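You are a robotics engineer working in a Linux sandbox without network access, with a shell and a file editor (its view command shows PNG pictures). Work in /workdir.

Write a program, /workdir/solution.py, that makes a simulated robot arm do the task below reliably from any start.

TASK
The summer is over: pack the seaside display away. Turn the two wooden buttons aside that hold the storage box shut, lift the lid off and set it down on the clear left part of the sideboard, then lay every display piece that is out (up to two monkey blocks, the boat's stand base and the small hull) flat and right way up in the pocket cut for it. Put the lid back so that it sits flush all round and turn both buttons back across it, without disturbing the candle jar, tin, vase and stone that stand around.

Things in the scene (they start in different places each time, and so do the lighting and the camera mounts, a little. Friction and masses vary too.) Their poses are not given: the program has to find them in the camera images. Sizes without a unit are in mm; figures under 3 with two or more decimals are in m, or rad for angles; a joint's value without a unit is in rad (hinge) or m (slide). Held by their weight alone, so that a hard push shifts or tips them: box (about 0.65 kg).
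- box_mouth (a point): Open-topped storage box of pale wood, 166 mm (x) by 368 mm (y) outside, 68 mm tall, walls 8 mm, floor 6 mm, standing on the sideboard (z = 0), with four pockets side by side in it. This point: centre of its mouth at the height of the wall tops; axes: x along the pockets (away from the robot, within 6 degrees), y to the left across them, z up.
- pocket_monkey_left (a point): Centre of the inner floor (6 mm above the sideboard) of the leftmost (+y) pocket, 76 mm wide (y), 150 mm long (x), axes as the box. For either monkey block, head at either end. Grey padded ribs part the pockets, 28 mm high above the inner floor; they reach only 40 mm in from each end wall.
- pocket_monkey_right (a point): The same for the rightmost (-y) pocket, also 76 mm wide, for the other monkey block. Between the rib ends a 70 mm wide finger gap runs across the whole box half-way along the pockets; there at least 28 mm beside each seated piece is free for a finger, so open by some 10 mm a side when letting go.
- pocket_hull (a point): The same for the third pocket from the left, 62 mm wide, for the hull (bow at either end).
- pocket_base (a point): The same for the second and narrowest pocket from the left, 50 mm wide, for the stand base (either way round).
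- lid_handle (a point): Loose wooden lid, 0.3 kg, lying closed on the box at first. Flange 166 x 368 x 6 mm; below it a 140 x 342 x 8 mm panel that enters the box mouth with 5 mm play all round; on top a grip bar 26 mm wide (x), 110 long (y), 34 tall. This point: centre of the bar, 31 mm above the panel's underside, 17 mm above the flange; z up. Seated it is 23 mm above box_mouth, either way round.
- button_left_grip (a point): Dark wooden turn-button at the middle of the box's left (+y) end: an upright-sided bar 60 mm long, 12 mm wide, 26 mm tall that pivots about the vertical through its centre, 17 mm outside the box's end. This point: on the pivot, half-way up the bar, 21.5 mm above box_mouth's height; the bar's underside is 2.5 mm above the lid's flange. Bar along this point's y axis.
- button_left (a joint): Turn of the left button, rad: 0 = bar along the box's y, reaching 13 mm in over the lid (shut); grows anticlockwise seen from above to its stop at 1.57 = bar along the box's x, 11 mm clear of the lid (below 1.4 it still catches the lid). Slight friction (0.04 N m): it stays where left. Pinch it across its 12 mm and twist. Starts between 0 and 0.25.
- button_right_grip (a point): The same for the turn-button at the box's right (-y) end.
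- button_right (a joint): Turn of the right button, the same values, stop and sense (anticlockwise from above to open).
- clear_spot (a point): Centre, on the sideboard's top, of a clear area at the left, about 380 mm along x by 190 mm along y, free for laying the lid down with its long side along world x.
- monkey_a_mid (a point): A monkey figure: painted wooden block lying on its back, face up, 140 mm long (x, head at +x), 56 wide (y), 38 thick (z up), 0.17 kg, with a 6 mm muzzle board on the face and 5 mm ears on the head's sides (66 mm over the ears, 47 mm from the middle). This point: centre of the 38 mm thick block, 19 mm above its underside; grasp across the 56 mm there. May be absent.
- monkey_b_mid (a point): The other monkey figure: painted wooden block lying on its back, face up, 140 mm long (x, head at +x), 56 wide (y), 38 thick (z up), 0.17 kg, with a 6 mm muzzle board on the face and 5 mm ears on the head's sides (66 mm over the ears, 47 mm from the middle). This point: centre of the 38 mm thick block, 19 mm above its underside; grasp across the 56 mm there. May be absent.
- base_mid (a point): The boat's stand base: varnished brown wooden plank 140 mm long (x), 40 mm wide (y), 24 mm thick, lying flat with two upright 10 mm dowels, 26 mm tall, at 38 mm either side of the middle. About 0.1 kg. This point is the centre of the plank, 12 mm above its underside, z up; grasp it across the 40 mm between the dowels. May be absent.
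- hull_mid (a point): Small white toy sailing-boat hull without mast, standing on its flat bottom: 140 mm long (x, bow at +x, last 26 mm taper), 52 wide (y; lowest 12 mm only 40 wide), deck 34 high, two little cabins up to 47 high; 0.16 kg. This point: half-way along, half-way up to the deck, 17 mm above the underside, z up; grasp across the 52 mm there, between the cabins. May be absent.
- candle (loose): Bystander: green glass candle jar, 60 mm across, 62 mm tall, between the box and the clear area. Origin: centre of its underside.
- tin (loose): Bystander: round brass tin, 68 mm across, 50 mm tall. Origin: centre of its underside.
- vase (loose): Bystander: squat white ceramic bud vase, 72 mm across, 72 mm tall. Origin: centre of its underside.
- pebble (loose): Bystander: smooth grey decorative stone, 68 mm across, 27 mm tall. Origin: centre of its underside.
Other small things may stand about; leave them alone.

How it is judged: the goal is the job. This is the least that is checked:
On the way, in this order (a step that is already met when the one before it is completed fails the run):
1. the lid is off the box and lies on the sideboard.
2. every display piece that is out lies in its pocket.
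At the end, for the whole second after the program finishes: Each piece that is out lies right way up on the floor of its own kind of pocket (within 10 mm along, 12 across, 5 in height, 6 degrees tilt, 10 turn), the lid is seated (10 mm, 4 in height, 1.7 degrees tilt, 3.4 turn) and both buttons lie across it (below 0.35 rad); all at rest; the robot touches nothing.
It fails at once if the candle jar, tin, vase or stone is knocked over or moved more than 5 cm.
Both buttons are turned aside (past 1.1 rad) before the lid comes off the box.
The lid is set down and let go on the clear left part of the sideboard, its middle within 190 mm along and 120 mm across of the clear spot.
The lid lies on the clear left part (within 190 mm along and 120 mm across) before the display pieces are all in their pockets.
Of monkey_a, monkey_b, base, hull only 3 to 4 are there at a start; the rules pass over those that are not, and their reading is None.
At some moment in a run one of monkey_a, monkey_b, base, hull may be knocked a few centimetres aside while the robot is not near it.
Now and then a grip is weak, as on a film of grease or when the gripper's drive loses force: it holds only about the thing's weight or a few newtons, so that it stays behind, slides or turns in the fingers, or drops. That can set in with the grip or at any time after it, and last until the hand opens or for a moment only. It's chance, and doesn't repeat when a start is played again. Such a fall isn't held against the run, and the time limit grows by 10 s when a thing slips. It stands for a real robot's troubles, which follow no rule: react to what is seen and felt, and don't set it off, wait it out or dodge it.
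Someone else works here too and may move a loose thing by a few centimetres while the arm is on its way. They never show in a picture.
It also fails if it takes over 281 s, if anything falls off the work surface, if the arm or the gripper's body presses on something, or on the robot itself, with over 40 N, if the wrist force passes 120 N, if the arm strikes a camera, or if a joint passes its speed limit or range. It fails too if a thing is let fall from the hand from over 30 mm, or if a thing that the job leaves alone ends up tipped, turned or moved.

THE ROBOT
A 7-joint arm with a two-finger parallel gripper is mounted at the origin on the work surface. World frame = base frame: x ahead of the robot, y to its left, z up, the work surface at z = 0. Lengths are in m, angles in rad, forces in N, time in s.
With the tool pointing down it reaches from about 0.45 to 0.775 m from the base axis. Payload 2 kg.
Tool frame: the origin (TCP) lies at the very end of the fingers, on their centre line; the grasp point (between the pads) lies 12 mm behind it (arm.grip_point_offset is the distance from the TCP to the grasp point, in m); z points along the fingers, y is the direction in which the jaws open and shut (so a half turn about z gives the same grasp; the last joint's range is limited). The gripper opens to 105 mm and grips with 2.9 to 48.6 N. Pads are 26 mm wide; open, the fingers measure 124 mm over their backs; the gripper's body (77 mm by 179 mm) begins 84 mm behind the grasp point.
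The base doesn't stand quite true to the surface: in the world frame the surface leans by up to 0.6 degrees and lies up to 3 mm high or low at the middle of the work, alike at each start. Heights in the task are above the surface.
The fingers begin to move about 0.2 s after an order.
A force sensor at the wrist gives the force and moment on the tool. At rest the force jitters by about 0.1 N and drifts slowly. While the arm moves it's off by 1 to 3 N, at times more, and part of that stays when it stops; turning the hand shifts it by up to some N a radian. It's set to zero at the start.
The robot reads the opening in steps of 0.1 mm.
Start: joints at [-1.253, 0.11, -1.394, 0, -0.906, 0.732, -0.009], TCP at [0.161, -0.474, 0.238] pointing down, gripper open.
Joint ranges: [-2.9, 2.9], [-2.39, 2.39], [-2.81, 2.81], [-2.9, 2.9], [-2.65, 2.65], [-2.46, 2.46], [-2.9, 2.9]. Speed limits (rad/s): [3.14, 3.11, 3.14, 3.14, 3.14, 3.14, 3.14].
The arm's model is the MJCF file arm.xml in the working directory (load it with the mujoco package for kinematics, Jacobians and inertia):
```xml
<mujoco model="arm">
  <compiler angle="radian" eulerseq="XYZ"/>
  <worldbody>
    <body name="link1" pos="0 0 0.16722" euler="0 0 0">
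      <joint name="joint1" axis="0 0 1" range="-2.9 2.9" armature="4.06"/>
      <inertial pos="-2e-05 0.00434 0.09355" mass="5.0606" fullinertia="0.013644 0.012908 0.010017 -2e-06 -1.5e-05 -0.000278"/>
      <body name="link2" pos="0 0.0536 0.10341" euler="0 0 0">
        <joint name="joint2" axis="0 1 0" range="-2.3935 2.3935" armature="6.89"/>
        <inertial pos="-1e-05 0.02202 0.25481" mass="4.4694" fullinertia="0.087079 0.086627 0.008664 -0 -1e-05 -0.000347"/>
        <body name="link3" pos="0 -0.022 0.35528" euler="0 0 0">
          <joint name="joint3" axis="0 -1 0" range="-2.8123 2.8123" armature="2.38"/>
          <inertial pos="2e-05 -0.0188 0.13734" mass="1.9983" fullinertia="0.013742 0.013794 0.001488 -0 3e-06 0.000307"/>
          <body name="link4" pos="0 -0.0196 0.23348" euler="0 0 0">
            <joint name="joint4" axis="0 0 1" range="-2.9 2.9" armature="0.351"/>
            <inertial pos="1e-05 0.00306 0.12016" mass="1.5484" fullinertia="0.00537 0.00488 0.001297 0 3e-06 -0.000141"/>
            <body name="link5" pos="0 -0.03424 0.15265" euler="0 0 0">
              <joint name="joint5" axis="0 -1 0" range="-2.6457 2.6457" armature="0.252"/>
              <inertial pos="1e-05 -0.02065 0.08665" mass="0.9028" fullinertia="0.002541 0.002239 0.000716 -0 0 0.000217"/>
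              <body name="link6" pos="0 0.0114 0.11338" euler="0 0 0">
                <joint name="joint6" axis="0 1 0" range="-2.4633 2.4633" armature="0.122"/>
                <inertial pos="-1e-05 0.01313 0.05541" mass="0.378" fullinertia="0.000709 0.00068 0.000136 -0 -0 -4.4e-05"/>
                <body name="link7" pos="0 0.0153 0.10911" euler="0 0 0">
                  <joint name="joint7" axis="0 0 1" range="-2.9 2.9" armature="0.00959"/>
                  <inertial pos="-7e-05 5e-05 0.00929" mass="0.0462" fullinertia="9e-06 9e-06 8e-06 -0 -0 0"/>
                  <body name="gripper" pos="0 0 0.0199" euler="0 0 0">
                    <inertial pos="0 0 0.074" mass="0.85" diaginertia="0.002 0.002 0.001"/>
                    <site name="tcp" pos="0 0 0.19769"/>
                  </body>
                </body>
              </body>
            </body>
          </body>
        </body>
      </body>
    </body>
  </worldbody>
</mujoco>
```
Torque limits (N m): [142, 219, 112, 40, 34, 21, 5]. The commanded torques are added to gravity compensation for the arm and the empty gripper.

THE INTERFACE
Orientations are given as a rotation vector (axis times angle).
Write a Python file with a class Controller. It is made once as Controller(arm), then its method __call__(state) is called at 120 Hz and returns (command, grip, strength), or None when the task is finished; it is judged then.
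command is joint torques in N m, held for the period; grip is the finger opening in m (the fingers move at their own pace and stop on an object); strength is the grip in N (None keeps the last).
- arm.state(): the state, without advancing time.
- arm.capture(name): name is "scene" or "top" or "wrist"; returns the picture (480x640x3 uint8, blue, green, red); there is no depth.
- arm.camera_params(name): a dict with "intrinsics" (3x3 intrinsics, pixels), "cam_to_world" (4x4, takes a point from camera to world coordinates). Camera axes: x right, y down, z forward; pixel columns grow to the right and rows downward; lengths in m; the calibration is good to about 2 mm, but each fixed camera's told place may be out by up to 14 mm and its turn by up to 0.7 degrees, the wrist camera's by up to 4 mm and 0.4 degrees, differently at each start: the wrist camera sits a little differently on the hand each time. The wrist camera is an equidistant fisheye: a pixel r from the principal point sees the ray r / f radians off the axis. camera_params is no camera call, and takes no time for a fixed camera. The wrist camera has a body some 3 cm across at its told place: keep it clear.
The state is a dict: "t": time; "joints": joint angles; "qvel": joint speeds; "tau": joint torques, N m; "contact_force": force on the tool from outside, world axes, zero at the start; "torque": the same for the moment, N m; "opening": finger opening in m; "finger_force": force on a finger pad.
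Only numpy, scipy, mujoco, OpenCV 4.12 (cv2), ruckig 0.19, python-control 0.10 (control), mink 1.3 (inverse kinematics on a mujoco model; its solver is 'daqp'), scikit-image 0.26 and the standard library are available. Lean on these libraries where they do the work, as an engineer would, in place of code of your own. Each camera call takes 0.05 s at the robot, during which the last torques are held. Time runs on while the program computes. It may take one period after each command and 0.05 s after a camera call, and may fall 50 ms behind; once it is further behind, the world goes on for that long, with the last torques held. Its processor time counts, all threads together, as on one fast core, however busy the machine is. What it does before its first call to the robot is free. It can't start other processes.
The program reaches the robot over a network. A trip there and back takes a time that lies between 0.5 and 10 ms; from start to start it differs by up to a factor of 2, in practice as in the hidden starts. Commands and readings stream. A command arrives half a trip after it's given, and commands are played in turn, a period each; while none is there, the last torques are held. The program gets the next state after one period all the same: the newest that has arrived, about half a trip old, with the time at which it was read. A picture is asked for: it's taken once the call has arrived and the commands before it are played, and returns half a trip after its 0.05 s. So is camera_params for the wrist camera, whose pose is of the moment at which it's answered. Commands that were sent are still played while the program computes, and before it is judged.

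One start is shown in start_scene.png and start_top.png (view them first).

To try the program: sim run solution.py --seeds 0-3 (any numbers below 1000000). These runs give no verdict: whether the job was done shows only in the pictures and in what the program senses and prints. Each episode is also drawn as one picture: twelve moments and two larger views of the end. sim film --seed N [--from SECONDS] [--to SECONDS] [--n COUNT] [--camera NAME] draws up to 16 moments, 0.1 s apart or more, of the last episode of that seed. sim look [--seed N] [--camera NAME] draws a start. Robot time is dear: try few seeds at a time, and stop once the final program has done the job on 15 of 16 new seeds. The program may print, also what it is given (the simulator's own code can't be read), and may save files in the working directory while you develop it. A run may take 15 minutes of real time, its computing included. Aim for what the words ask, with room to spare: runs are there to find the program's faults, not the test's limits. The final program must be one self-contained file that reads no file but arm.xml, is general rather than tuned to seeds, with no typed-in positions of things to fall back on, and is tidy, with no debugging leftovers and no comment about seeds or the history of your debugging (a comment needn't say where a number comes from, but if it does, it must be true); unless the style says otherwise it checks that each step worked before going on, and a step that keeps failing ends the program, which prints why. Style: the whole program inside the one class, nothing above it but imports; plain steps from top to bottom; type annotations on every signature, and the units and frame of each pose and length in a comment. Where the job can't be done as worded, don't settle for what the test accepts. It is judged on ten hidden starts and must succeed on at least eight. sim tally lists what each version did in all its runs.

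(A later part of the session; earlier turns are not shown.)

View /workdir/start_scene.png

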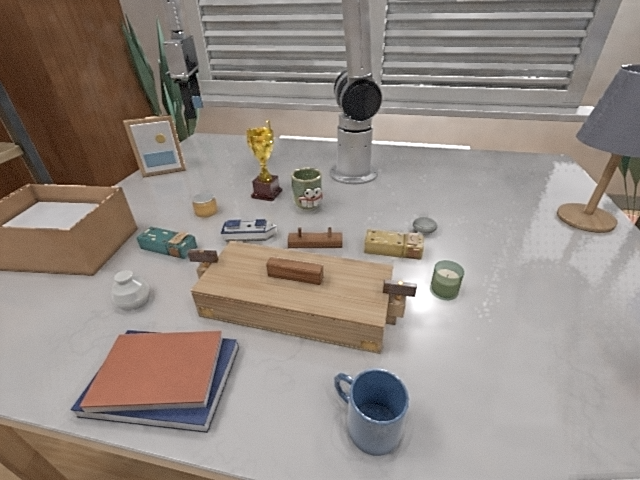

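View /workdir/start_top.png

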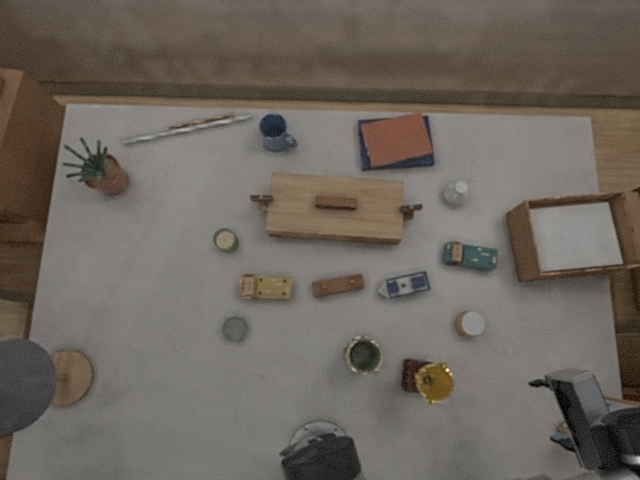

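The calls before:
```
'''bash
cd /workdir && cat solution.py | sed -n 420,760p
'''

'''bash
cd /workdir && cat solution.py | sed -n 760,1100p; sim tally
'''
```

```text
        slid = max(2 * abs(slip[0, 3]), -slip[2, 3], slip[2, 3] - 0.002, 0.07 * abs(slip[2, 0]))  # m, weighted
        if not self.holding() or quality < 0.6 or slid > allowed:
            return False
        thing.in_hand = thing.as_gripped @ slip if slid > 0.003 else thing.as_gripped  # thing in the hand frame
        return True

    def lower(self, thing: SimpleNamespace, goal: np.ndarray, allowed: float) -> Generator[None, None, bool]:
        """Lower the held thing by feel; True if it comes down to within `allowed` (m) of a pose (world)."""
        if (yield from self.carry(self.pose(z=0.012) @ goal, speed=0.05, press=4.0)):  # m above it, world
            yield from self.carry(self.pose(z=-0.004) @ goal, speed=0.015, press=3.0)  # m below it, world
        return self.holding() and self.height(self.hand() @ thing.in_hand) - self.height(goal) < allowed

    def put_down(self, thing: SimpleNamespace) -> Generator[None, None, None]:
        """Set a thing down on whatever is below it, if it is still in the fingers, ready for a fresh grasp."""
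        spot = self.levelled(thing, self.hand() @ thing.in_hand)  # thing in the world
        if not self.holding():
            yield from self.close(0.0)  # they may yet catch it by a narrower part
        if self.state["opening"] > 0.004 and not (yield from self.lower(thing, spot, 0.005)):
            self.strength = 3.0  # N: a light pinch lets it swing flat as it goes down
            yield from self.wait(0.4)
            yield from self.carry(spot, speed=0.03, press=5.0)
        yield from self.let_go(thing, spot)

    def let_go(self, thing: SimpleNamespace, pose: np.ndarray) -> Generator[None, None, None]:
        """Open the fingers and keep the pose (world) at which to look for the thing."""
        self.held, thing.pose, self.strength = None, pose, 25.0
        yield from self.open(thing.width + 0.016)

    def holding(self) -> bool:
        """Whether the fingers are still kept apart by the full width of the thing they took."""
        return self.held is not None and self.state["opening"] > self.held.width - 0.006

    # ------------------------------------------------------------------ where things go

    def target(self, thing: SimpleNamespace, place: str) -> np.ndarray:
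        """Pose in the world that a thing is to have at a place."""
        if place == "sideboard":
            goal = self.lid.home
        elif place == "box":
            goal = self.box.pose @ self.pose(z=self.LID_HEIGHT, rz=np.pi / 2)
        else:
            goal = self.box.pose @ self.pose(y=self.POCKETS[place], z=self.FLOOR_HEIGHT)
        return self.reachable(thing, goal) if self.held else goal

    def reachable(self, thing: SimpleNamespace, pose: np.ndarray) -> np.ndarray:
        """A held thing's pose (world), turned end for end if the last joint would near its limit or have far to go."""
        camera_side = (pose @ np.linalg.inv(thing.in_hand))[:2, 0]  # direction in the world
        liked = pose[:2, 3] / np.linalg.norm(pose[:2, 3]) + 0.5 * self.hand_goal()[:2, 0]  # direction in the world
        return pose if camera_side @ liked > 0 else pose @ self.pose(rz=np.pi)

    def lies_at(self, thing: SimpleNamespace, place: str) -> bool:
        """Whether the thing was last seen lying flat at a place."""
        error = np.linalg.inv(self.alike(self.target(thing, place), thing.pose)) @ thing.pose  # in the goal's frame
        limits = {"sideboard": (0.06, 0.04, 0.002, 0.4), "box": (0.007, 0.007, 0.002, 0.04)}  # x, y, z in m; rad
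        limit = limits.get(place, (0.008, 0.0105, 0.002, 0.14))
        return bool(thing.flat and (np.abs([*error[:3, 3], self.yaw(error)]) < limit).all())

    def grasp(self, thing: SimpleNamespace) -> np.ndarray:
        """Hand pose in the world for gripping a thing: camera over its foot end if the last joint allows."""
        pose = thing.pose @ thing.grasp_point  # world
        yaw, *tilts = Rotation.from_matrix(pose[:3, :3]).as_euler("ZYX")  # rad
        pose[:3, :3] = Rotation.from_euler("ZYX", [yaw, *np.clip(tilts, -0.45, 0.45)]).as_matrix()
        pose = pose @ self.pose(z=-self.PAD_CENTRE)
        bearing = np.arctan2(pose[1, 3], pose[0, 3])  # rad, world
        return pose @ self.pose(rz=np.pi) if np.cos(yaw - bearing) < 0.75 else pose

    def lookout(self, thing: SimpleNamespace) -> np.ndarray:
        """Hand pose in the world from which the wrist camera sees all of a thing."""
        above = self.raised(self.grasp(thing), self.height(thing.pose) + 0.2)  # hand in the world
        if thing is self.lid:  # it only fits across the picture
            above = above @ self.pose(z=0.02, rz=np.pi / 2)
            above = self.alike(above, self.pose(rz=np.arctan2(above[1, 3], above[0, 3])))
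        return above @ self.pose(x=-0.105)  # m, hand frame

    def over_box(self, pose: np.ndarray) -> bool:
        """Whether a pose's (world) origin is within the box's outline."""
        return bool((np.abs(self.in_box(pose)[:2, 3]) < (0.083, 0.184)).all())  # m, box frame

    def levelled(self, thing: SimpleNamespace, pose: np.ndarray) -> np.ndarray:
        """The pose (world) that a thing has there if it rests flat, on the sideboard or in the box."""
        return self.raised(pose, thing.seat if self.over_box(pose) else 0.0)

    def rests_flat(self, thing: SimpleNamespace, pose: np.ndarray) -> bool:
        """Whether at this pose (world) neither the thing's ends nor its sides are off the floor under it."""
        up = (np.linalg.inv(self.levelled(thing, pose)) @ pose)[2]  # turns a point (thing frame) into its height
        gap = abs(up[3]) + np.abs(up[:2] * thing.blocks[0, :2, 0]).max()  # m
        return bool(up[2] > 0 and gap < (0.0045 if thing is self.lid else 0.008))

    def along_box(self, pose: np.ndarray, shift: float) -> np.ndarray:
        """The pose (world) shifted along the box's x (m)."""
        return self.pose(*(shift * self.box.pose[:3, 0])) @ pose

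    def raised(self, pose: np.ndarray, height: float) -> np.ndarray:
        """The pose (world) made level and moved to a height (m) above the sideboard."""
        local = self.in_box(pose)  # box frame
        return self.box.pose @ self.pose(*local[:2, 3], height, rz=self.yaw(local))

    def height(self, pose: np.ndarray) -> float:
        """Height (m) of a pose's (world) origin above the sideboard."""
        return float(self.in_box(pose)[2, 3])

    def in_box(self, pose: np.ndarray) -> np.ndarray:
        """A pose in the world, given in the box frame."""
        return np.linalg.inv(self.box.pose) @ pose

    # ------------------------------------------------------------------ motion

    def travel(self, hand: np.ndarray) -> Generator[None, None, None]:
        """Take the empty hand to a pose (world), passing over whatever stands in between."""
        here = self.hand_goal()  # world
        if self.height(here) < self.TRAVEL_HEIGHT - 0.005:
            if not (yield from self.move(here @ self.pose(z=self.TRAVEL_HEIGHT - self.height(here)))):
                raise RuntimeError("the hand is caught")
        above = hand @ self.pose(z=max(self.TRAVEL_HEIGHT - self.height(hand), 0.0))  # world
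        if not (yield from self.move(above)):
            raise RuntimeError("the hand ran into something")
        yield from self.move(hand, speed=0.12, press=5.0)

    def carry(self, pose: np.ndarray, speed: float = 0.3, press: float = 8.0) -> Generator[None, None, bool]:
        """Move the held thing straight to a pose (world) at a speed (m/s); False if it is stopped or lost."""
        return (yield from self.move(pose @ np.linalg.inv(self.held.in_hand), speed, press))

    def move(self, hand: np.ndarray, speed: float = 0.3, press: float | None = None) -> Generator[None, None, bool]:
        """Move the hand straight to a pose (world) at a speed (m/s); False if it had to stop short.

        It stops if it meets a hard push or loses what it holds; with `press` (N) given, also if it is pushed up
        by that much or nudged from the side.
        """
        self.path.control_interface = ruckig.ControlInterface.Position
        self.path.target_position = self.coordinates(hand)
        self.path.max_velocity = [speed] * 3 + [1.4, 0.6, 0.6]  # m/s, rad/s
        self.path.max_acceleration = [1.0] * 3 + [4.0, 2.0, 2.0]
        self.path.max_jerk = [8.0] * 3 + [30.0, 15.0, 15.0]
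        unloaded, was_holding, arrived = self.load.copy(), self.holding(), True
        while self.planner.update(self.path, self.step) == ruckig.Result.Working:
            self.step.pass_to_input(self.path)
            yield
            push = self.load - unloaded  # N and N m, world axes
            touched = press is not None and (push[2] > press or np.hypot(*push[3:5]) > 1.0)
            struck = np.linalg.norm(self.load[:3]) > np.linalg.norm(unloaded[:3]) + 20.0
            if arrived and (touched or struck or (was_holding and not self.holding())):
                arrived, self.path.control_interface = False, ruckig.ControlInterface.Velocity
                self.path.max_acceleration = [3.0] * 3 + [10.0, 5.0, 5.0]
                self.path.max_jerk = [200.0] * 6
        self.step.pass_to_input(self.path)
        return arrived

    def close(self, width: float) -> Generator[None, None, bool]:
        """Close the fingers; True if they stop on something about `width` (m) wide."""
        yield from self.settle()
        self.grip = 0.0
        yield from self.wait(0.35)
        for _ in range(15):
            before = self.state["opening"]  # m
            yield from self.wait(0.1)
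            if abs(self.state["opening"] - before) < 0.0002:
                break
        return abs(self.state["opening"] - width) < 0.004

    def open(self, width: float) -> Generator[None, None, None]:
        """Open the fingers to a width (m), or for a second if something is in their way."""
        self.grip = width
        for _ in range(120):
            yield
            if self.state["opening"] > width - 0.003:
                return

    def settle(self) -> Generator[None, None, None]:
        """Wait until the arm has come to rest."""
        yield from self.wait(0.12)
        for _ in range(60):
            if np.abs(self.state["qvel"]).max() < 0.01:
                return
            yield

    def wait(self, duration: float) -> Generator[None, None, None]:
        """Let some time (s) pass."""
        for _ in range(round(duration / self.PERIOD)):
            yield

    def hand(self) -> np.ndarray:
        """Measured pose of the hand in the world."""
        self.data.qpos[:] = self.state["joints"]
        mujoco.mj_kinematics(self.robot, self.data)
        tool = np.eye(4)  # world
        tool[:3, :3], tool[:3, 3] = self.data.site_xmat[0].reshape(3, 3), self.data.site_xpos[0]
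        return tool @ self.HAND_IN_TOOL

    def hand_goal(self) -> np.ndarray:
        """Commanded pose of the hand in the world."""
        x, y, z, yaw, tilt_x, tilt_y = self.path.current_position  # m and rad, world
        return self.pose(x, y, z, tilt_x, tilt_y) @ self.pose(rz=yaw)

    def coordinates(self, hand: np.ndarray) -> list[float]:
        """A hand pose (world), drawn in to within reach, as x, y, z (m), yaw and tilts about x and y (rad)."""
        bearing = np.arctan2(hand[1, 3], hand[0, 3])  # rad, world
        yaw = bearing + (self.yaw(hand) - bearing + np.pi) % (2 * np.pi) - np.pi  # rad, within the last joint's range
        tilt = Rotation.from_matrix((hand @ self.pose(rz=-yaw))[:3, :3]).as_rotvec()  # rad, world
        wrist = hand[:3, 3] + 0.327 * hand[:3, 2] - (0, 0, 0.271)  # m, world axes: from the second joint to the sixth
        excess = max(np.hypot(*wrist[:2]) - np.sqrt(0.79 ** 2 - wrist[2] ** 2), 0.0)  # m beyond an easy reach
        radius = max(np.hypot(*hand[:2, 3]) - excess, 0.3)  # m from the base axis
        return [radius * np.cos(bearing), radius * np.sin(bearing), hand[2, 3], yaw, *tilt[:2]]

    def servo(self) -> np.ndarray:
        """Joint torques (N m) that follow the commanded hand pose: PID on the arm's inertia, plus its friction."""
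        self.tool_task.set_target(mink.SE3.from_matrix(self.hand_goal() @ self.HAND_IN_TOOL))
        before, speed_before = self.joints.q.copy(), self.joint_speed  # rad, rad/s
        self.joint_speed = mink.solve_ik(self.joints, [self.tool_task, self.posture_task], self.PERIOD, "daqp",
                                         limits=self.joint_limits)
        self.joints.integrate_inplace(self.joint_speed, self.PERIOD)
        if self.resting:
            return np.zeros(7)
        error = before - speed_before * self.PERIOD - self.state["joints"]  # rad; the reading is a little old
        self.data.qpos[:], self.data.qvel[:] = self.state["joints"], self.joint_speed
        mujoco.mj_forward(self.robot, self.data)
        spring, damper = np.zeros(7), np.zeros(7)  # N m
        acceleration = (self.joint_speed - speed_before) / self.PERIOD  # rad/s^2
        mujoco.mj_mulM(self.robot, self.data, spring, 24.0 ** 2 * error)
        mujoco.mj_mulM(self.robot, self.data, damper, acceleration + 36.0 * (speed_before - self.state["qvel"]))
        spring[6] += 5.0 * error[6]
        self.integral = np.clip(self.integral + 3.0 * self.PERIOD * spring, -self.DRY_FRICTION, self.DRY_FRICTION)
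        sliding = np.tanh((self.joint_speed + 12.0 * error) / (0.006 * np.array([1, 1, 1, 2, 2, 2, 3])))
        friction = 0.9 * self.DRY_FRICTION * sliding + self.VISCOUS_FRICTION * self.joint_speed
        torque = spring + damper + self.integral + friction + self.data.qfrc_bias
        return np.clip(torque, -self.TORQUE_LIMIT, self.TORQUE_LIMIT)

    # ------------------------------------------------------------------ pictures

    def capture(self, camera: str = "wrist") -> Generator[None, None, SimpleNamespace]:
        """Take a picture with the arm at rest; the joints' friction holds it still while that is worked on."""
        yield from self.settle()
        self.resting = True
        yield from self.wait(2 * self.PERIOD)
        picture = self.arm.capture(camera)
        told = self.arm.camera_params(camera)
        self.state, self.resting = self.arm.state(), False
        self.latest_view = self.make_view(camera, picture, told, self.hand())
        return self.latest_view

    def make_view(self, camera: str, picture: np.ndarray, told: dict[str, np.ndarray],
                  hand: np.ndarray) -> SimpleNamespace:
        """A picture with its camera's pose and the hand's (both world), edge features and colour maps."""
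        view = SimpleNamespace(fisheye=camera == "wrist", focal=told["intrinsics"][0, 0], hand=hand,
                               centre=told["intrinsics"][:2, 2], pose=told["cam_to_world"], rows=476)
        if view.fisheye and self.mount_error is None:
            view.rows = 195  # clear of the bracket however the camera sits
        elif view.fisheye:
            view.pose = view.pose @ self.mount_error
            view.rows = int(self.project(view, np.linalg.solve(self.mount_error, self.BRACKET_LIP)[:3])[1]) - 6
        image = cv2.GaussianBlur(picture[:view.rows + 4].astype(np.float32), (0, 0), 0.7)
        blue, green, red = cv2.split(image)
        view.features = cv2.merge([(blue + green + red) / 6, 1.5 * (red - green), 1.5 * (green - blue)])

        if camera not in self.white:  # what is grey in a camera's first picture is mostly sideboard
            _, saturation, value = cv2.split(cv2.cvtColor(image, cv2.COLOR_BGR2HSV))
            self.white[camera] = np.median(image[(saturation < 0.2) & (value > 70)], axis=0)
        view.hsv = cv2.cvtColor(image / self.white[camera], cv2.COLOR_BGR2HSV)
        hue, saturation, value = cv2.split(view.hsv)
        maps = {paint: self.band(hue, low, high, 4) * self.band(saturation, least, 2, 0.08)
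                for paint, (low, high, least) in self.PAINTS.items()}
        maps["brown"] *= self.band(saturation * (1 - hue / 60), 0.18, 2, 0.05)  # redder than the pale wood
        maps["dark"] = self.band(value, -1, 0.65, 0.2) * self.band(saturation, 0.1, 2, 0.08)
        maps["white"] = self.band(saturation, -1, 0.2, 0.08)
        view.colours = np.stack([maps[colour] for colour in self.COLOURS])
        return view

    @staticmethod
    def band(values: np.ndarray, low: float, high: float, softness: float) -> np.ndarray:
        """1 between two bounds and 0 beyond them, with soft flanks."""
        return np.clip(np.minimum(values - low, high - values) / softness + 0.5, 0, 1)

    @staticmethod
    def project(view: SimpleNamespace, points: np.ndarray) -> np.ndarray:
        """Pixels (column, row) of points given in m in the camera frame."""
        if view.fisheye:
            radius = np.hypot(points[..., 0], points[..., 1]) + 1e-9  # m from the optical axis
            scale = np.arctan2(radius, points[..., 2]) / radius
        else:
            scale = 1 / points[..., 2]
        return points[..., :2] * (scale * view.focal)[..., None] + view.centre

    @staticmethod
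    def rays(view: SimpleNamespace, pixels: np.ndarray) -> np.ndarray:
        """Directions in the world along which pixels (column, row) look."""
        plane = (pixels - view.centre) / view.focal
        radius = np.linalg.norm(plane, axis=1) + 1e-9
        depth = radius / np.tan(radius) if view.fisheye else np.ones(len(plane))
        return np.column_stack([plane, depth]) @ view.pose[:3, :3].T

    def sample(self, view: SimpleNamespace, image: np.ndarray, points: np.ndarray) -> np.ndarray:
        """What an image of a view shows at a grid of points (m, world)."""
        pixels = self.project(view, (points - view.pose[:3, 3]) @ view.pose[:3, :3])
        return cv2.remap(image, pixels.astype(np.float32), None, cv2.INTER_LINEAR)

    def in_sight(self, thing: SimpleNamespace, view: SimpleNamespace, pose: np.ndarray) -> bool:
        """Whether all of a thing at a pose (world) lies in the open part of a picture."""
        relative = np.linalg.inv(view.pose) @ pose  # thing in the camera frame
        pixels = self.project(view, thing.edges[:, 0] @ relative[:3, :3].T + relative[:3, 3])
        return bool(((pixels > 4) & (pixels < (635, view.rows))).all())

    # ------------------------------------------------------------------ search by colour

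    def search(self, thing: SimpleNamespace, views: list[SimpleNamespace], around: np.ndarray | None = None,
               tumbled: bool = False) -> tuple[np.ndarray, float, float]:
        """Find a thing, lying flat unless `tumbled`, near a pose (world) if one is given.

        Guesses climb the colour score by shrinking random steps; the best few are then fitted to the edges.
        Returns the pose (world), its score and its quality.
        """
        poses = self.guesses(thing, views[0], around, tumbled)  # world
        if not len(poses):
            return np.eye(4), 0.0, 0.0
        scores = self.agreement(thing, views, poses)
        spread = np.array([0.015, 0.012, 0.008 * tumbled, 0.15 * tumbled, 0.15 * tumbled, 0.15])  # m, rad; thing frame
        for stage, survivors in enumerate((50, 40, 30, 20, 15, 12, 10, 8, 8, 8, 8)):
            best = self.best_distinct(poses, scores, survivors, 0.008)
            steps = self.random.normal(size=(len(best), 16, 6)) * spread * 0.8 ** stage
            steps[:, 0] = 0
            trials = (best[:, None] @ self.poses(steps.reshape(-1, 6)).reshape(-1, 16, 4, 4)).reshape(-1, 4, 4)
            scores = self.agreement(thing, views, trials) * self.plausible(thing, trials[:, :3, 3], around)
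            winners = 16 * np.arange(len(best)) + scores.reshape(-1, 16).argmax(1)
            poses, scores = trials[winners], scores[winners]

        fits = []
        middle = (thing.blocks[:, 0, 0].min() + thing.blocks[:, 0, 1].max()) / 2  # m, thing frame: x
        contenders = scores >= scores.max() - 0.25
        for rough in self.best_distinct(poses[contenders], scores[contenders], 3, 0.015):  # world
            rough = rough if tumbled else self.levelled(thing, rough)
            for start in (rough, rough @ self.pose(x=2 * middle, rz=np.pi)):
                pose, quality, _ = self.fit(thing, views, start, self.FREE if tumbled else self.FLAT)
                fits.append((pose, float(self.agreement(thing, views, pose[None])[0]), quality))
        return fits[np.argmax([score + quality for _, score, quality in fits])]

    def guesses(self, thing: SimpleNamespace, view: SimpleNamespace, around: np.ndarray | None,
                tumbled: bool) -> np.ndarray:
        """Random poses (world) that put a thing where a picture shows its colour, or near a given pose (world)."""
        count = 1500
        rays = self.rays(view, np.argwhere(view.colours[thing.colours[0], :view.rows] > 0.5)[:, ::-1])
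        lifts = self.random.choice((0.0, thing.seat), len(rays))  # m above the sideboard
        lifts += tumbled * self.random.uniform(0, 0.05, len(rays))
        rise = self.box.pose[2, 3] + lifts + 0.7 * thing.height - view.pose[2, 3]  # m, world: z from the camera
```

```text
        rise = self.box.pose[2, 3] + lifts + 0.7 * thing.height - view.pose[2, 3]  # m, world: z from the camera
        spots = view.pose[:3, 3] + rays * (rise / rays[:, 2])[:, None]  # m, world
        spots = spots[self.plausible(thing, spots, around)]
        poses = np.tile(np.eye(4), (count if len(spots) else 0, 1, 1))  # world
        if len(spots):
            turns = np.column_stack([self.random.uniform(-np.pi, np.pi, count),
                                     self.random.normal(0, 0.3 * tumbled, (count, 2))])  # rad: yaw, pitch, roll
            poses[:, :3, :3] = self.box.pose[:3, :3] @ Rotation.from_euler("ZYX", turns).as_matrix()
            anchors = self.random.choice(thing.points[(thing.colours == thing.colours[0]) & (thing.areas > 0)], count)
            anchors[:, 2] = 0.7 * thing.height  # m, thing frame: the point that is taken to lie at the spot
            poses[:, :3, 3] = self.random.choice(spots, count) - np.einsum("pij,pj->pi", poses[:, :3, :3], anchors)
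        if around is None:
            return poses
        shifts = self.poses(self.random.normal(size=(count // 2, 6)) * (0.04, 0.04, 0, 0, 0, 0.1))  # thing frame
        return np.concatenate([poses, (around if tumbled else self.levelled(thing, around)) @ shifts])

    def plausible(self, thing: SimpleNamespace, spots: np.ndarray, around: np.ndarray | None) -> np.ndarray:
        """Which spots (m, world) a thing may be at: ahead, within reach, and near a pose (world) if one is given."""
        reach = np.hypot(spots[:, 0], spots[:, 1])  # m from the base axis
        keep = (reach > (0.36 if around is None else 0.3)) & (reach < 0.79) & (spots[:, 0] > 0.2)
        if around is not None:
            keep &= np.linalg.norm(spots[:, :2] - around[:2, 3], axis=1) < 0.25
        if thing.name == "base":  # the lid's bar looks just like it
            on_lid = (spots - self.lid.pose[:3, 3]) @ self.lid.pose[:3, :2]  # m, lid frame: x, y
            keep &= (np.abs(on_lid) > (0.16, 0.08)).any(1)
        return keep

    def agreement(self, thing: SimpleNamespace, views: list[SimpleNamespace], poses: np.ndarray,
                  unseen: float = 0.15) -> np.ndarray:
        """Score of each pose (world): how much of the thing shows its colours, less how much of its surround does.

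        Parts of the thing outside the picture count as `unseen`.
        """
        total = np.zeros(len(poses))
        for view in views:
            relative = (np.linalg.inv(view.pose) @ poses).astype(np.float32)  # thing in the camera frame
            turn = relative[:, :3, :3].transpose(0, 2, 1)
            points = thing.points @ turn + relative[:, None, :3, 3]  # m, camera frame
            facing = -np.einsum("psc,psc->ps", thing.normals @ turn, points) / np.linalg.norm(points, axis=2)
            column, row = np.rint(self.project(view, points)).astype(int).transpose(2, 0, 1)
            inside = (column >= 0) & (column < 640) & (row >= 0) & (row < view.rows)
            shown = view.colours[thing.colours, row.clip(0, view.rows - 1), column.clip(0, 639)]
            seen = np.where(inside, shown, unseen)
            main = facing.clip(0) * thing.areas * (thing.colours == thing.colours[0])
            trim = facing.clip(0) * thing.areas - main
            share = (main * seen).sum(1) / (main.sum(1) + 1e-9)
            total += share * (0.7 + 0.3 * ((trim * seen).sum(1) + 1e-9) / (trim.sum(1) + 1e-9))
            total -= (inside * shown)[:, thing.areas == 0].mean(1)
        return total / len(views)

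    @staticmethod
    def best_distinct(poses: np.ndarray, scores: np.ndarray, count: int, apart: float) -> np.ndarray:
        """The best-scoring poses (world) that differ by `apart` (m) at a point 50 mm along their x or z."""
        marks = np.hstack([poses[:, :3, 3] + 0.05 * poses[:, :3, axis] for axis in (0, 2)])  # m, world
        left, chosen = np.argsort(-scores), []
        while len(left) and len(chosen) < count:
            chosen.append(left[0])
            left = left[np.abs(marks[left] - marks[left[0]]).max(1) > apart]
        return poses[chosen]

    # ------------------------------------------------------------------ fit to edges

    def fit(self, thing: SimpleNamespace, views: list[SimpleNamespace], start: np.ndarray, spread: tuple[float, ...],
            mount_spread: tuple[float, ...] = (), reach: float = 8.0) -> tuple[np.ndarray, float, np.ndarray]:
        """Refine a pose (world) on the pictures' edges, looking for them about `reach` px away at first.

        `spread` says how far off it may be (3 x m, 3 x rad; thing frame), `mount_spread` the same for the camera
        on its mount (camera frame). Returns the pose (world), its quality and the camera's pose in its told frame.
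        """
        scale = np.array(spread + mount_spread)
        to_cameras = [np.linalg.inv(view.pose) for view in views]  # the world in each camera's frame
        pivot, from_pivot = start @ thing.grasp_point, np.linalg.inv(thing.grasp_point)  # world, grasp point's frame

        def unpack(guess: np.ndarray) -> tuple[np.ndarray, np.ndarray]:
            """The thing's pose in the world and the camera's in its told frame."""
            steps = self.poses((guess * scale).reshape(-1, 6))
            return pivot @ steps[0] @ from_pivot, steps[1] if mount_spread else np.eye(4)

        def relatives(guess: np.ndarray) -> list[np.ndarray]:
            """The thing's pose in each camera's frame."""
            pose, mount = unpack(guess)
            return [np.linalg.solve(mount, to_camera @ pose) for to_camera in to_cameras]

        def residuals(guess: np.ndarray, matches: list[SimpleNamespace], soft: float) -> np.ndarray:
            """Distances (px) to the matched edges, levelling off beyond `soft` (px), and from the start."""
            errors = np.concatenate([
                ((self.project(view, match.points @ pose[:3, :3].T + pose[:3, 3]) - match.pixels) * match.across).sum(1)
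                * match.weights for view, match, pose in zip(views, matches, relatives(guess))])
            return np.concatenate([np.sign(errors) * soft * np.sqrt(np.log1p((errors / soft) ** 2)), guess])

        guess = np.zeros(len(scale))
        for window in [size for size in (10, 8, 5, 3, 2) if size <= reach]:  # px
            matches = [self.match_edges(thing, view, pose, window, creases=True)
                       for view, pose in zip(views, relatives(guess))]
            guess = least_squares(residuals, guess, args=(matches, window / 3), xtol=1e-3, ftol=1e-3, max_nfev=12).x
        pose, mount = unpack(guess)
        corrected = [SimpleNamespace(**vars(view) | {"pose": view.pose @ mount}) for view in views]
        return pose, self.edges_found(thing, corrected, pose), mount

    def edges_found(self, thing: SimpleNamespace, views: list[SimpleNamespace], pose: np.ndarray) -> float:
        """Quality of a pose (world): the share of the outline that the pictures show there, ends and sides alike."""
        matches = [self.match_edges(thing, view, np.linalg.inv(view.pose) @ pose, 1.5) for view in views]
        found = np.concatenate([match.weights * np.clip(2.2 - np.abs(match.offsets), 0, 1) for match in matches])
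        axes = np.concatenate([match.axes for match in matches])
        shares = [found[axes == axis].mean() for axis in (0, 1) if (axes == axis).sum() >= 8]
        return float(np.mean(shares)) if shares else 0.0

    def match_edges(self, thing: SimpleNamespace, view: SimpleNamespace, relative: np.ndarray, reach: float,
                    creases: bool = False) -> SimpleNamespace:
        """Pair the outline of a thing (pose in the camera frame) with picture edges about `reach` px away at most.

        With `creases`, the edges between two visible faces take part too.
        """
        turn, shift = relative[:3, :3], relative[:3, 3]  # m, camera frame
        points, tangents = thing.edges[:, 0], thing.edges[:, 1]  # m, thing frame
        sight = -turn.T @ shift - points  # m, thing frame: from each point to the camera
        distance = np.linalg.norm(sight, axis=1)  # m
        faces = np.einsum("nfc,nc->nf", thing.edges[:, 2:], sight) * view.focal / distance[:, None] ** 2  # px wide
        keep = (faces.prod(1) < 0) | (creases & (faces.min(1) > 2.5))
        crossings = (thing.blocks + (1e-4, -1e-4) - points[:, None, :, None]) / sight[:, None, :, None]
        enter, leave = crossings.min(3).max(2), crossings.max(3).min(2)
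        keep &= ~((leave > enter) & (leave > 0)).any(1)  # not hidden by one of its own blocks
        pixels = self.project(view, points @ turn.T + shift)
        along = self.project(view, (points + 1e-3 * tangents) @ turn.T + shift) - pixels  # px per mm
        length = np.linalg.norm(along, axis=1)
        keep &= length > 0.4e-3 * view.focal / distance  # not seen end on
        keep &= ((pixels > 4) & (pixels < (635, view.rows))).all(1)
        pixels, along = pixels[keep], along[keep] / length[keep, None]
        across = along[:, ::-1] * (1, -1)
        match = SimpleNamespace(points=points[keep], pixels=pixels, across=across, axes=tangents[keep].argmax(1),
                                weights=np.zeros(0), offsets=np.zeros(0))
        if not keep.any():
            return match

        steps = np.arange(-int(2 * reach) - 3, int(2 * reach) + 4)  # px across the edge
        lines = pixels[:, None] + steps[:, None] * across[:, None]
        profile = np.mean([cv2.remap(view.features, (lines + side * along[:, None]).astype(np.float32), None,
                                     cv2.INTER_LINEAR, borderMode=cv2.BORDER_REPLICATE) for side in (-2, 0, 2)], 0)
        brightness = 2 * profile[:, :, :1].mean(1) + 12
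        slope = np.linalg.norm(profile[:, 2:] - profile[:, :-2], axis=2) / brightness
        before, peak, after, steps = slope[:, :-2], slope[:, 1:-1], slope[:, 2:], steps[2:-2]
        merit = peak * np.exp(-0.5 * (steps / reach) ** 2) * ((peak >= before) & (peak > after))
        best = np.arange(len(pixels)), merit.argmax(1)
        curvature = np.minimum(before[best] - 2 * peak[best] + after[best], -1e-6)
        match.offsets = steps[best[1]] + np.clip(0.5 * (before[best] - after[best]) / curvature, -0.5, 0.5)  # px
        match.pixels = pixels + match.offsets[:, None] * across
        match.weights = np.clip((peak[best] - 0.025) / 0.055, 0, 1) * (merit[best] > 0)
        return match

    # ------------------------------------------------------------------ what things look like

    def describe_things(self) -> None:
        """Shapes as blocks: x from, to, y from, to, z from, to (mm, thing frame) and colour, the main one first.

        Rounded blocks are drawn a little small, as their outlines appear.
        """
        lid = [(-184, 184, -83, 83, 8, 14, "wood"), (-55, 55, -13, 13, 14, 46, "wood")]
        closed_box = [(-83, 83, -184, 184, 0, 74, "wood"), (-13, 13, -55, 55, 74, 106, "wood")]
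        walls = [(-83, -75, -184, 184, 0, 68, "wood"), (75, 83, -184, 184, 0, 68, "wood"),
                 (-75, 75, -184, -176, 0, 68, "wood"), (-75, 75, 176, 184, 0, 68, "wood")]
        ribs = [(x, x + 40, *across, 0, 34, None) for x in (-75, 35)
                for across in ((155, 176), (65, 79), (-3, 15), (-79, -65), (-176, -155))]
        monkey, muzzle = (-69.3, 69.7, -27.8, 27.8, 4, 35), (30.4, 55.2, -23.3, 23.3, 35, 43, "wood")
        base = [(-70, 70, -20, 20, 0, 24, "brown"), (-43, -33, -5, 5, 24, 50, "brown"),
                (33, 43, -5, 5, 24, 50, "brown")]
        hull = [(-70, 44, -26, 26, 31, 34, "blue"), (-65.5, 40, -22, 22, 34, 34.4, "white"),
                (-70, 44, -25, 25, 12, 31, "white"), (-58, -22, -15, 15, 45, 47, "blue"),
                (17, 43, -15, 15, 42, 44, "blue")]

        self.closed_box = self.model("box", closed_box)
        self.box = self.model("box", [*walls, *ribs, (-75, 75, -176, 176, 0, 7, None)])
        self.box.pose = np.eye(4)  # world; until the box is found this only stands for the sideboard's plane
        self.button = self.model("button", [(-30, 30, -6, 6, 0, 25, "dark")])
        self.lid = self.model("lid", lid, 0.026, (0.0, 0.034), self.LID_HEIGHT)
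        self.pieces = [
            self.model("teal monkey", [(*monkey, "teal"), muzzle], 0.056, (0.001, 0.025), self.FLOOR_HEIGHT),
            self.model("yellow monkey", [(*monkey, "yellow"), muzzle], 0.056, (0.001, 0.025), self.FLOOR_HEIGHT),
            self.model("base", base, 0.040, (0.0, 0.017), self.FLOOR_HEIGHT),
            self.model("hull", hull, 0.052, (-0.005, 0.024), self.FLOOR_HEIGHT)]

    def model(self, name: str, blocks: list[tuple], width: float = 0.0, grasp_at: tuple[float, float] = (0.0, 0.0),
              seat: float = 0.0) -> SimpleNamespace:
        """A thing with sample points on its edges and faces, and room for what is known about its pose.

        `width` (m) is what the jaws close on, `grasp_at` the grasp point's x and z (m, thing frame), and `seat`
        the z (m, box frame) at which it rests in or on the box.
        """
        bounds = np.array([block[:6] for block in blocks]).reshape(-1, 3, 2) / 1000  # m, thing frame
        colours = [self.COLOURS.index(block[6]) if block[6] else None for block in blocks]
        samples = self.face_samples(bounds, colours)
        return SimpleNamespace(
            name=name, pocket=name, width=width, seat=seat, grasp_point=self.pose(x=grasp_at[0], z=grasp_at[1]),
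            blocks=bounds, top=bounds[0, 2, 1], height=bounds[:, 2, 1].max(),  # m, thing frame
            edges=self.edge_samples(bounds), points=samples[:, :3], normals=samples[:, 3:6], areas=samples[:, 6],
            colours=samples[:, 7].astype(int), flat=True, blocked=False,
            pose=None, home=None,  # world: where it was last seen, and a free place for it on the sideboard
            as_gripped=None, in_hand=None)  # hand frame: as it was taken, and as last seen

    @staticmethod
    def edge_samples(bounds: np.ndarray) -> np.ndarray:
        """Every 4 mm along the blocks' edges: point, direction, and the two faces' normals times their widths.

        Blocks and samples are in m, thing frame.
        """
        axes, samples = np.eye(3), []
        for block, a, side_b, side_c in itertools.product(bounds, range(3), (0, 1), (0, 1)):
            b, c, size = (a + 1) % 3, (a + 2) % 3, block[:, 1] - block[:, 0]
            for position in np.arange(block[a, 0] + 0.003, block[a, 1] - 0.002, 0.004) if size[a] > 0.011 else ():
                samples.append([position * axes[a] + block[b, side_b] * axes[b] + block[c, side_c] * axes[c], axes[a],
                                (2 * side_b - 1) * size[c] * axes[b], (2 * side_c - 1) * size[b] * axes[c]])
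        return np.array(samples)

    @staticmethod
    def face_samples(bounds: np.ndarray, colours: list[int | None]) -> np.ndarray:
        """Rows of point, normal, area and colour over the blocks' open faces, then a ring of no area round them.

        Blocks and samples are in m, thing frame.
        """
        axes, samples = np.eye(3), []
        low, high = bounds[:, :, 0].min(0), bounds[:, :, 1].max(0)
        spacing = np.sqrt(np.prod((high - low)[:2]) / 70)
        for (block, colour), a, side in itertools.product(zip(bounds, colours), range(3), (0, 1)):
            b, c, normal = (a + 1) % 3, (a + 2) % 3, (2 * side - 1) * axes[a]
            counts = np.maximum(np.rint((block[:, 1] - block[:, 0]) / spacing), 1).astype(int)
            cell = (block[:, 1] - block[:, 0]) / counts
            for i, j in itertools.product(range(counts[b]), range(counts[c])):
                point = block[:, 0] + cell * (side * counts[a] * axes[a] + (i + 0.5) * axes[b] + (j + 0.5) * axes[c])
                probes = (point + np.arange(0.0002, 0.02, 0.001)[:, None] * normal)[:, None]
                covered = ((probes > bounds[:, :, 0]) & (probes < bounds[:, :, 1])).all(2).any()
                if colour is not None and not covered:
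                    samples.append([*point, *normal, cell[b] * cell[c], colour])
        for (a, b), side in itertools.product(((0, 1), (1, 0)), (-1, 1)):
            for position in np.arange(low[b] + spacing / 2, high[b], spacing):
                point = np.append((low + high)[:2] / 2, bounds[0, 2, 1])
                point[a], point[b] = point[a] + side * ((high - low)[a] / 2 + 0.009), position
                samples.append([*point, *(side * axes[a]), 0.0, colours[0]])
        return np.array(samples, np.float32)

    # ------------------------------------------------------------------ poses

    @staticmethod
    def poses(steps: np.ndarray) -> np.ndarray:
        """Poses from rows of a shift (m) and a rotation vector (rad)."""
        poses = np.tile(np.eye(4), (len(steps), 1, 1))
        poses[:, :3, :3], poses[:, :3, 3] = Rotation.from_rotvec(steps[:, 3:]).as_matrix(), steps[:, :3]
        return poses

    def pose(self, x: float = 0, y: float = 0, z: float = 0, rx: float = 0, ry: float = 0, rz: float = 0) -> np.ndarray:
        """One pose from a shift (m) and a rotation vector (rad)."""
        return self.poses(np.array([[x, y, z, rx, ry, rz]], float))[0]

    def alike(self, pose: np.ndarray, other: np.ndarray) -> np.ndarray:
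        """The pose, or the same turned end for end, whichever points more like the other (same frame)."""
        return pose if pose[:3, 0] @ other[:3, 0] > 0 else pose @ self.pose(rz=np.pi)

    @staticmethod
    def yaw(pose: np.ndarray) -> float:
        """Turn (rad) of a pose about its frame's z, its tilt left aside."""
        return float(np.arctan2(pose[1, 0] - pose[0, 1], pose[0, 0] + pose[1, 1]))

    @staticmethod
    def distance(first: np.ndarray, second: np.ndarray) -> float:
        """Distance (m) between the origins of two poses in one frame."""
        return float(np.linalg.norm(first[:3, 3] - second[:3, 3]))
versions 1-2: 2 runs
version 3, dev/p1.py: 1 runs, on seeds 0; peak wrist force 1 N, highest fall 0 mm, largest shift of a thing to be left alone 0 mm
version 4, dev/p2.py: 3 runs, on seeds 2,5-6; peak wrist force 1 N, highest fall 0 mm, largest shift of a thing to be left alone 0 mm
version 5, dev/run.py: 1 runs, on seeds 0; peak wrist force 12 N, highest fall 0 mm, largest shift of a thing to be left alone 0 mm
version 6, dev/run.py: 1 runs, on seeds 0; peak wrist force 73 N, highest fall 0 mm, largest shift of a thing to be left alone 0 mm
version 7, dev/run.py: 3 runs, on seeds 0-2; peak wrist force 8 N, highest fall 0 mm, largest shift of a thing to be left alone 3 mm
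version 8, dev/run.py: 2 runs, on seeds 1-2; peak wrist force 11 N, highest fall 0 mm, largest shift of a thing to be left alone 4 mm
version 9, dev/run.py: 4 runs, on seeds 1-4; peak wrist force 13 N, highest fall 0 mm, largest shift of a thing to be left alone 0 mm
version 10, dev/run.py: 6 runs, on seeds 3-8; peak wrist force 12 N, highest fall 0 mm, largest shift of a thing to be left alone 0 mm
version 11, dev/run.py: 1 runs, on seeds 7; peak wrist force 8 N, highest fall 19 mm, largest shift of a thing to be left alone 0 mm
version 12, dev/run.py: 1 runs, on seeds 7; peak wrist force 23 N, highest fall 28 mm, largest shift of a thing to be left alone 1 mm
version 13, dev/run.py: 1 runs, on seeds 8; peak wrist force 32 N, highest fall 0 mm, largest shift of a thing to be left alone 0 mm
version 14, dev/run.py: 2 runs, on seeds 0,5; peak wrist force 19 N, highest fall 18 mm, largest shift of a thing to be left alone 8 mm
The program as it stands hasn't run.
```

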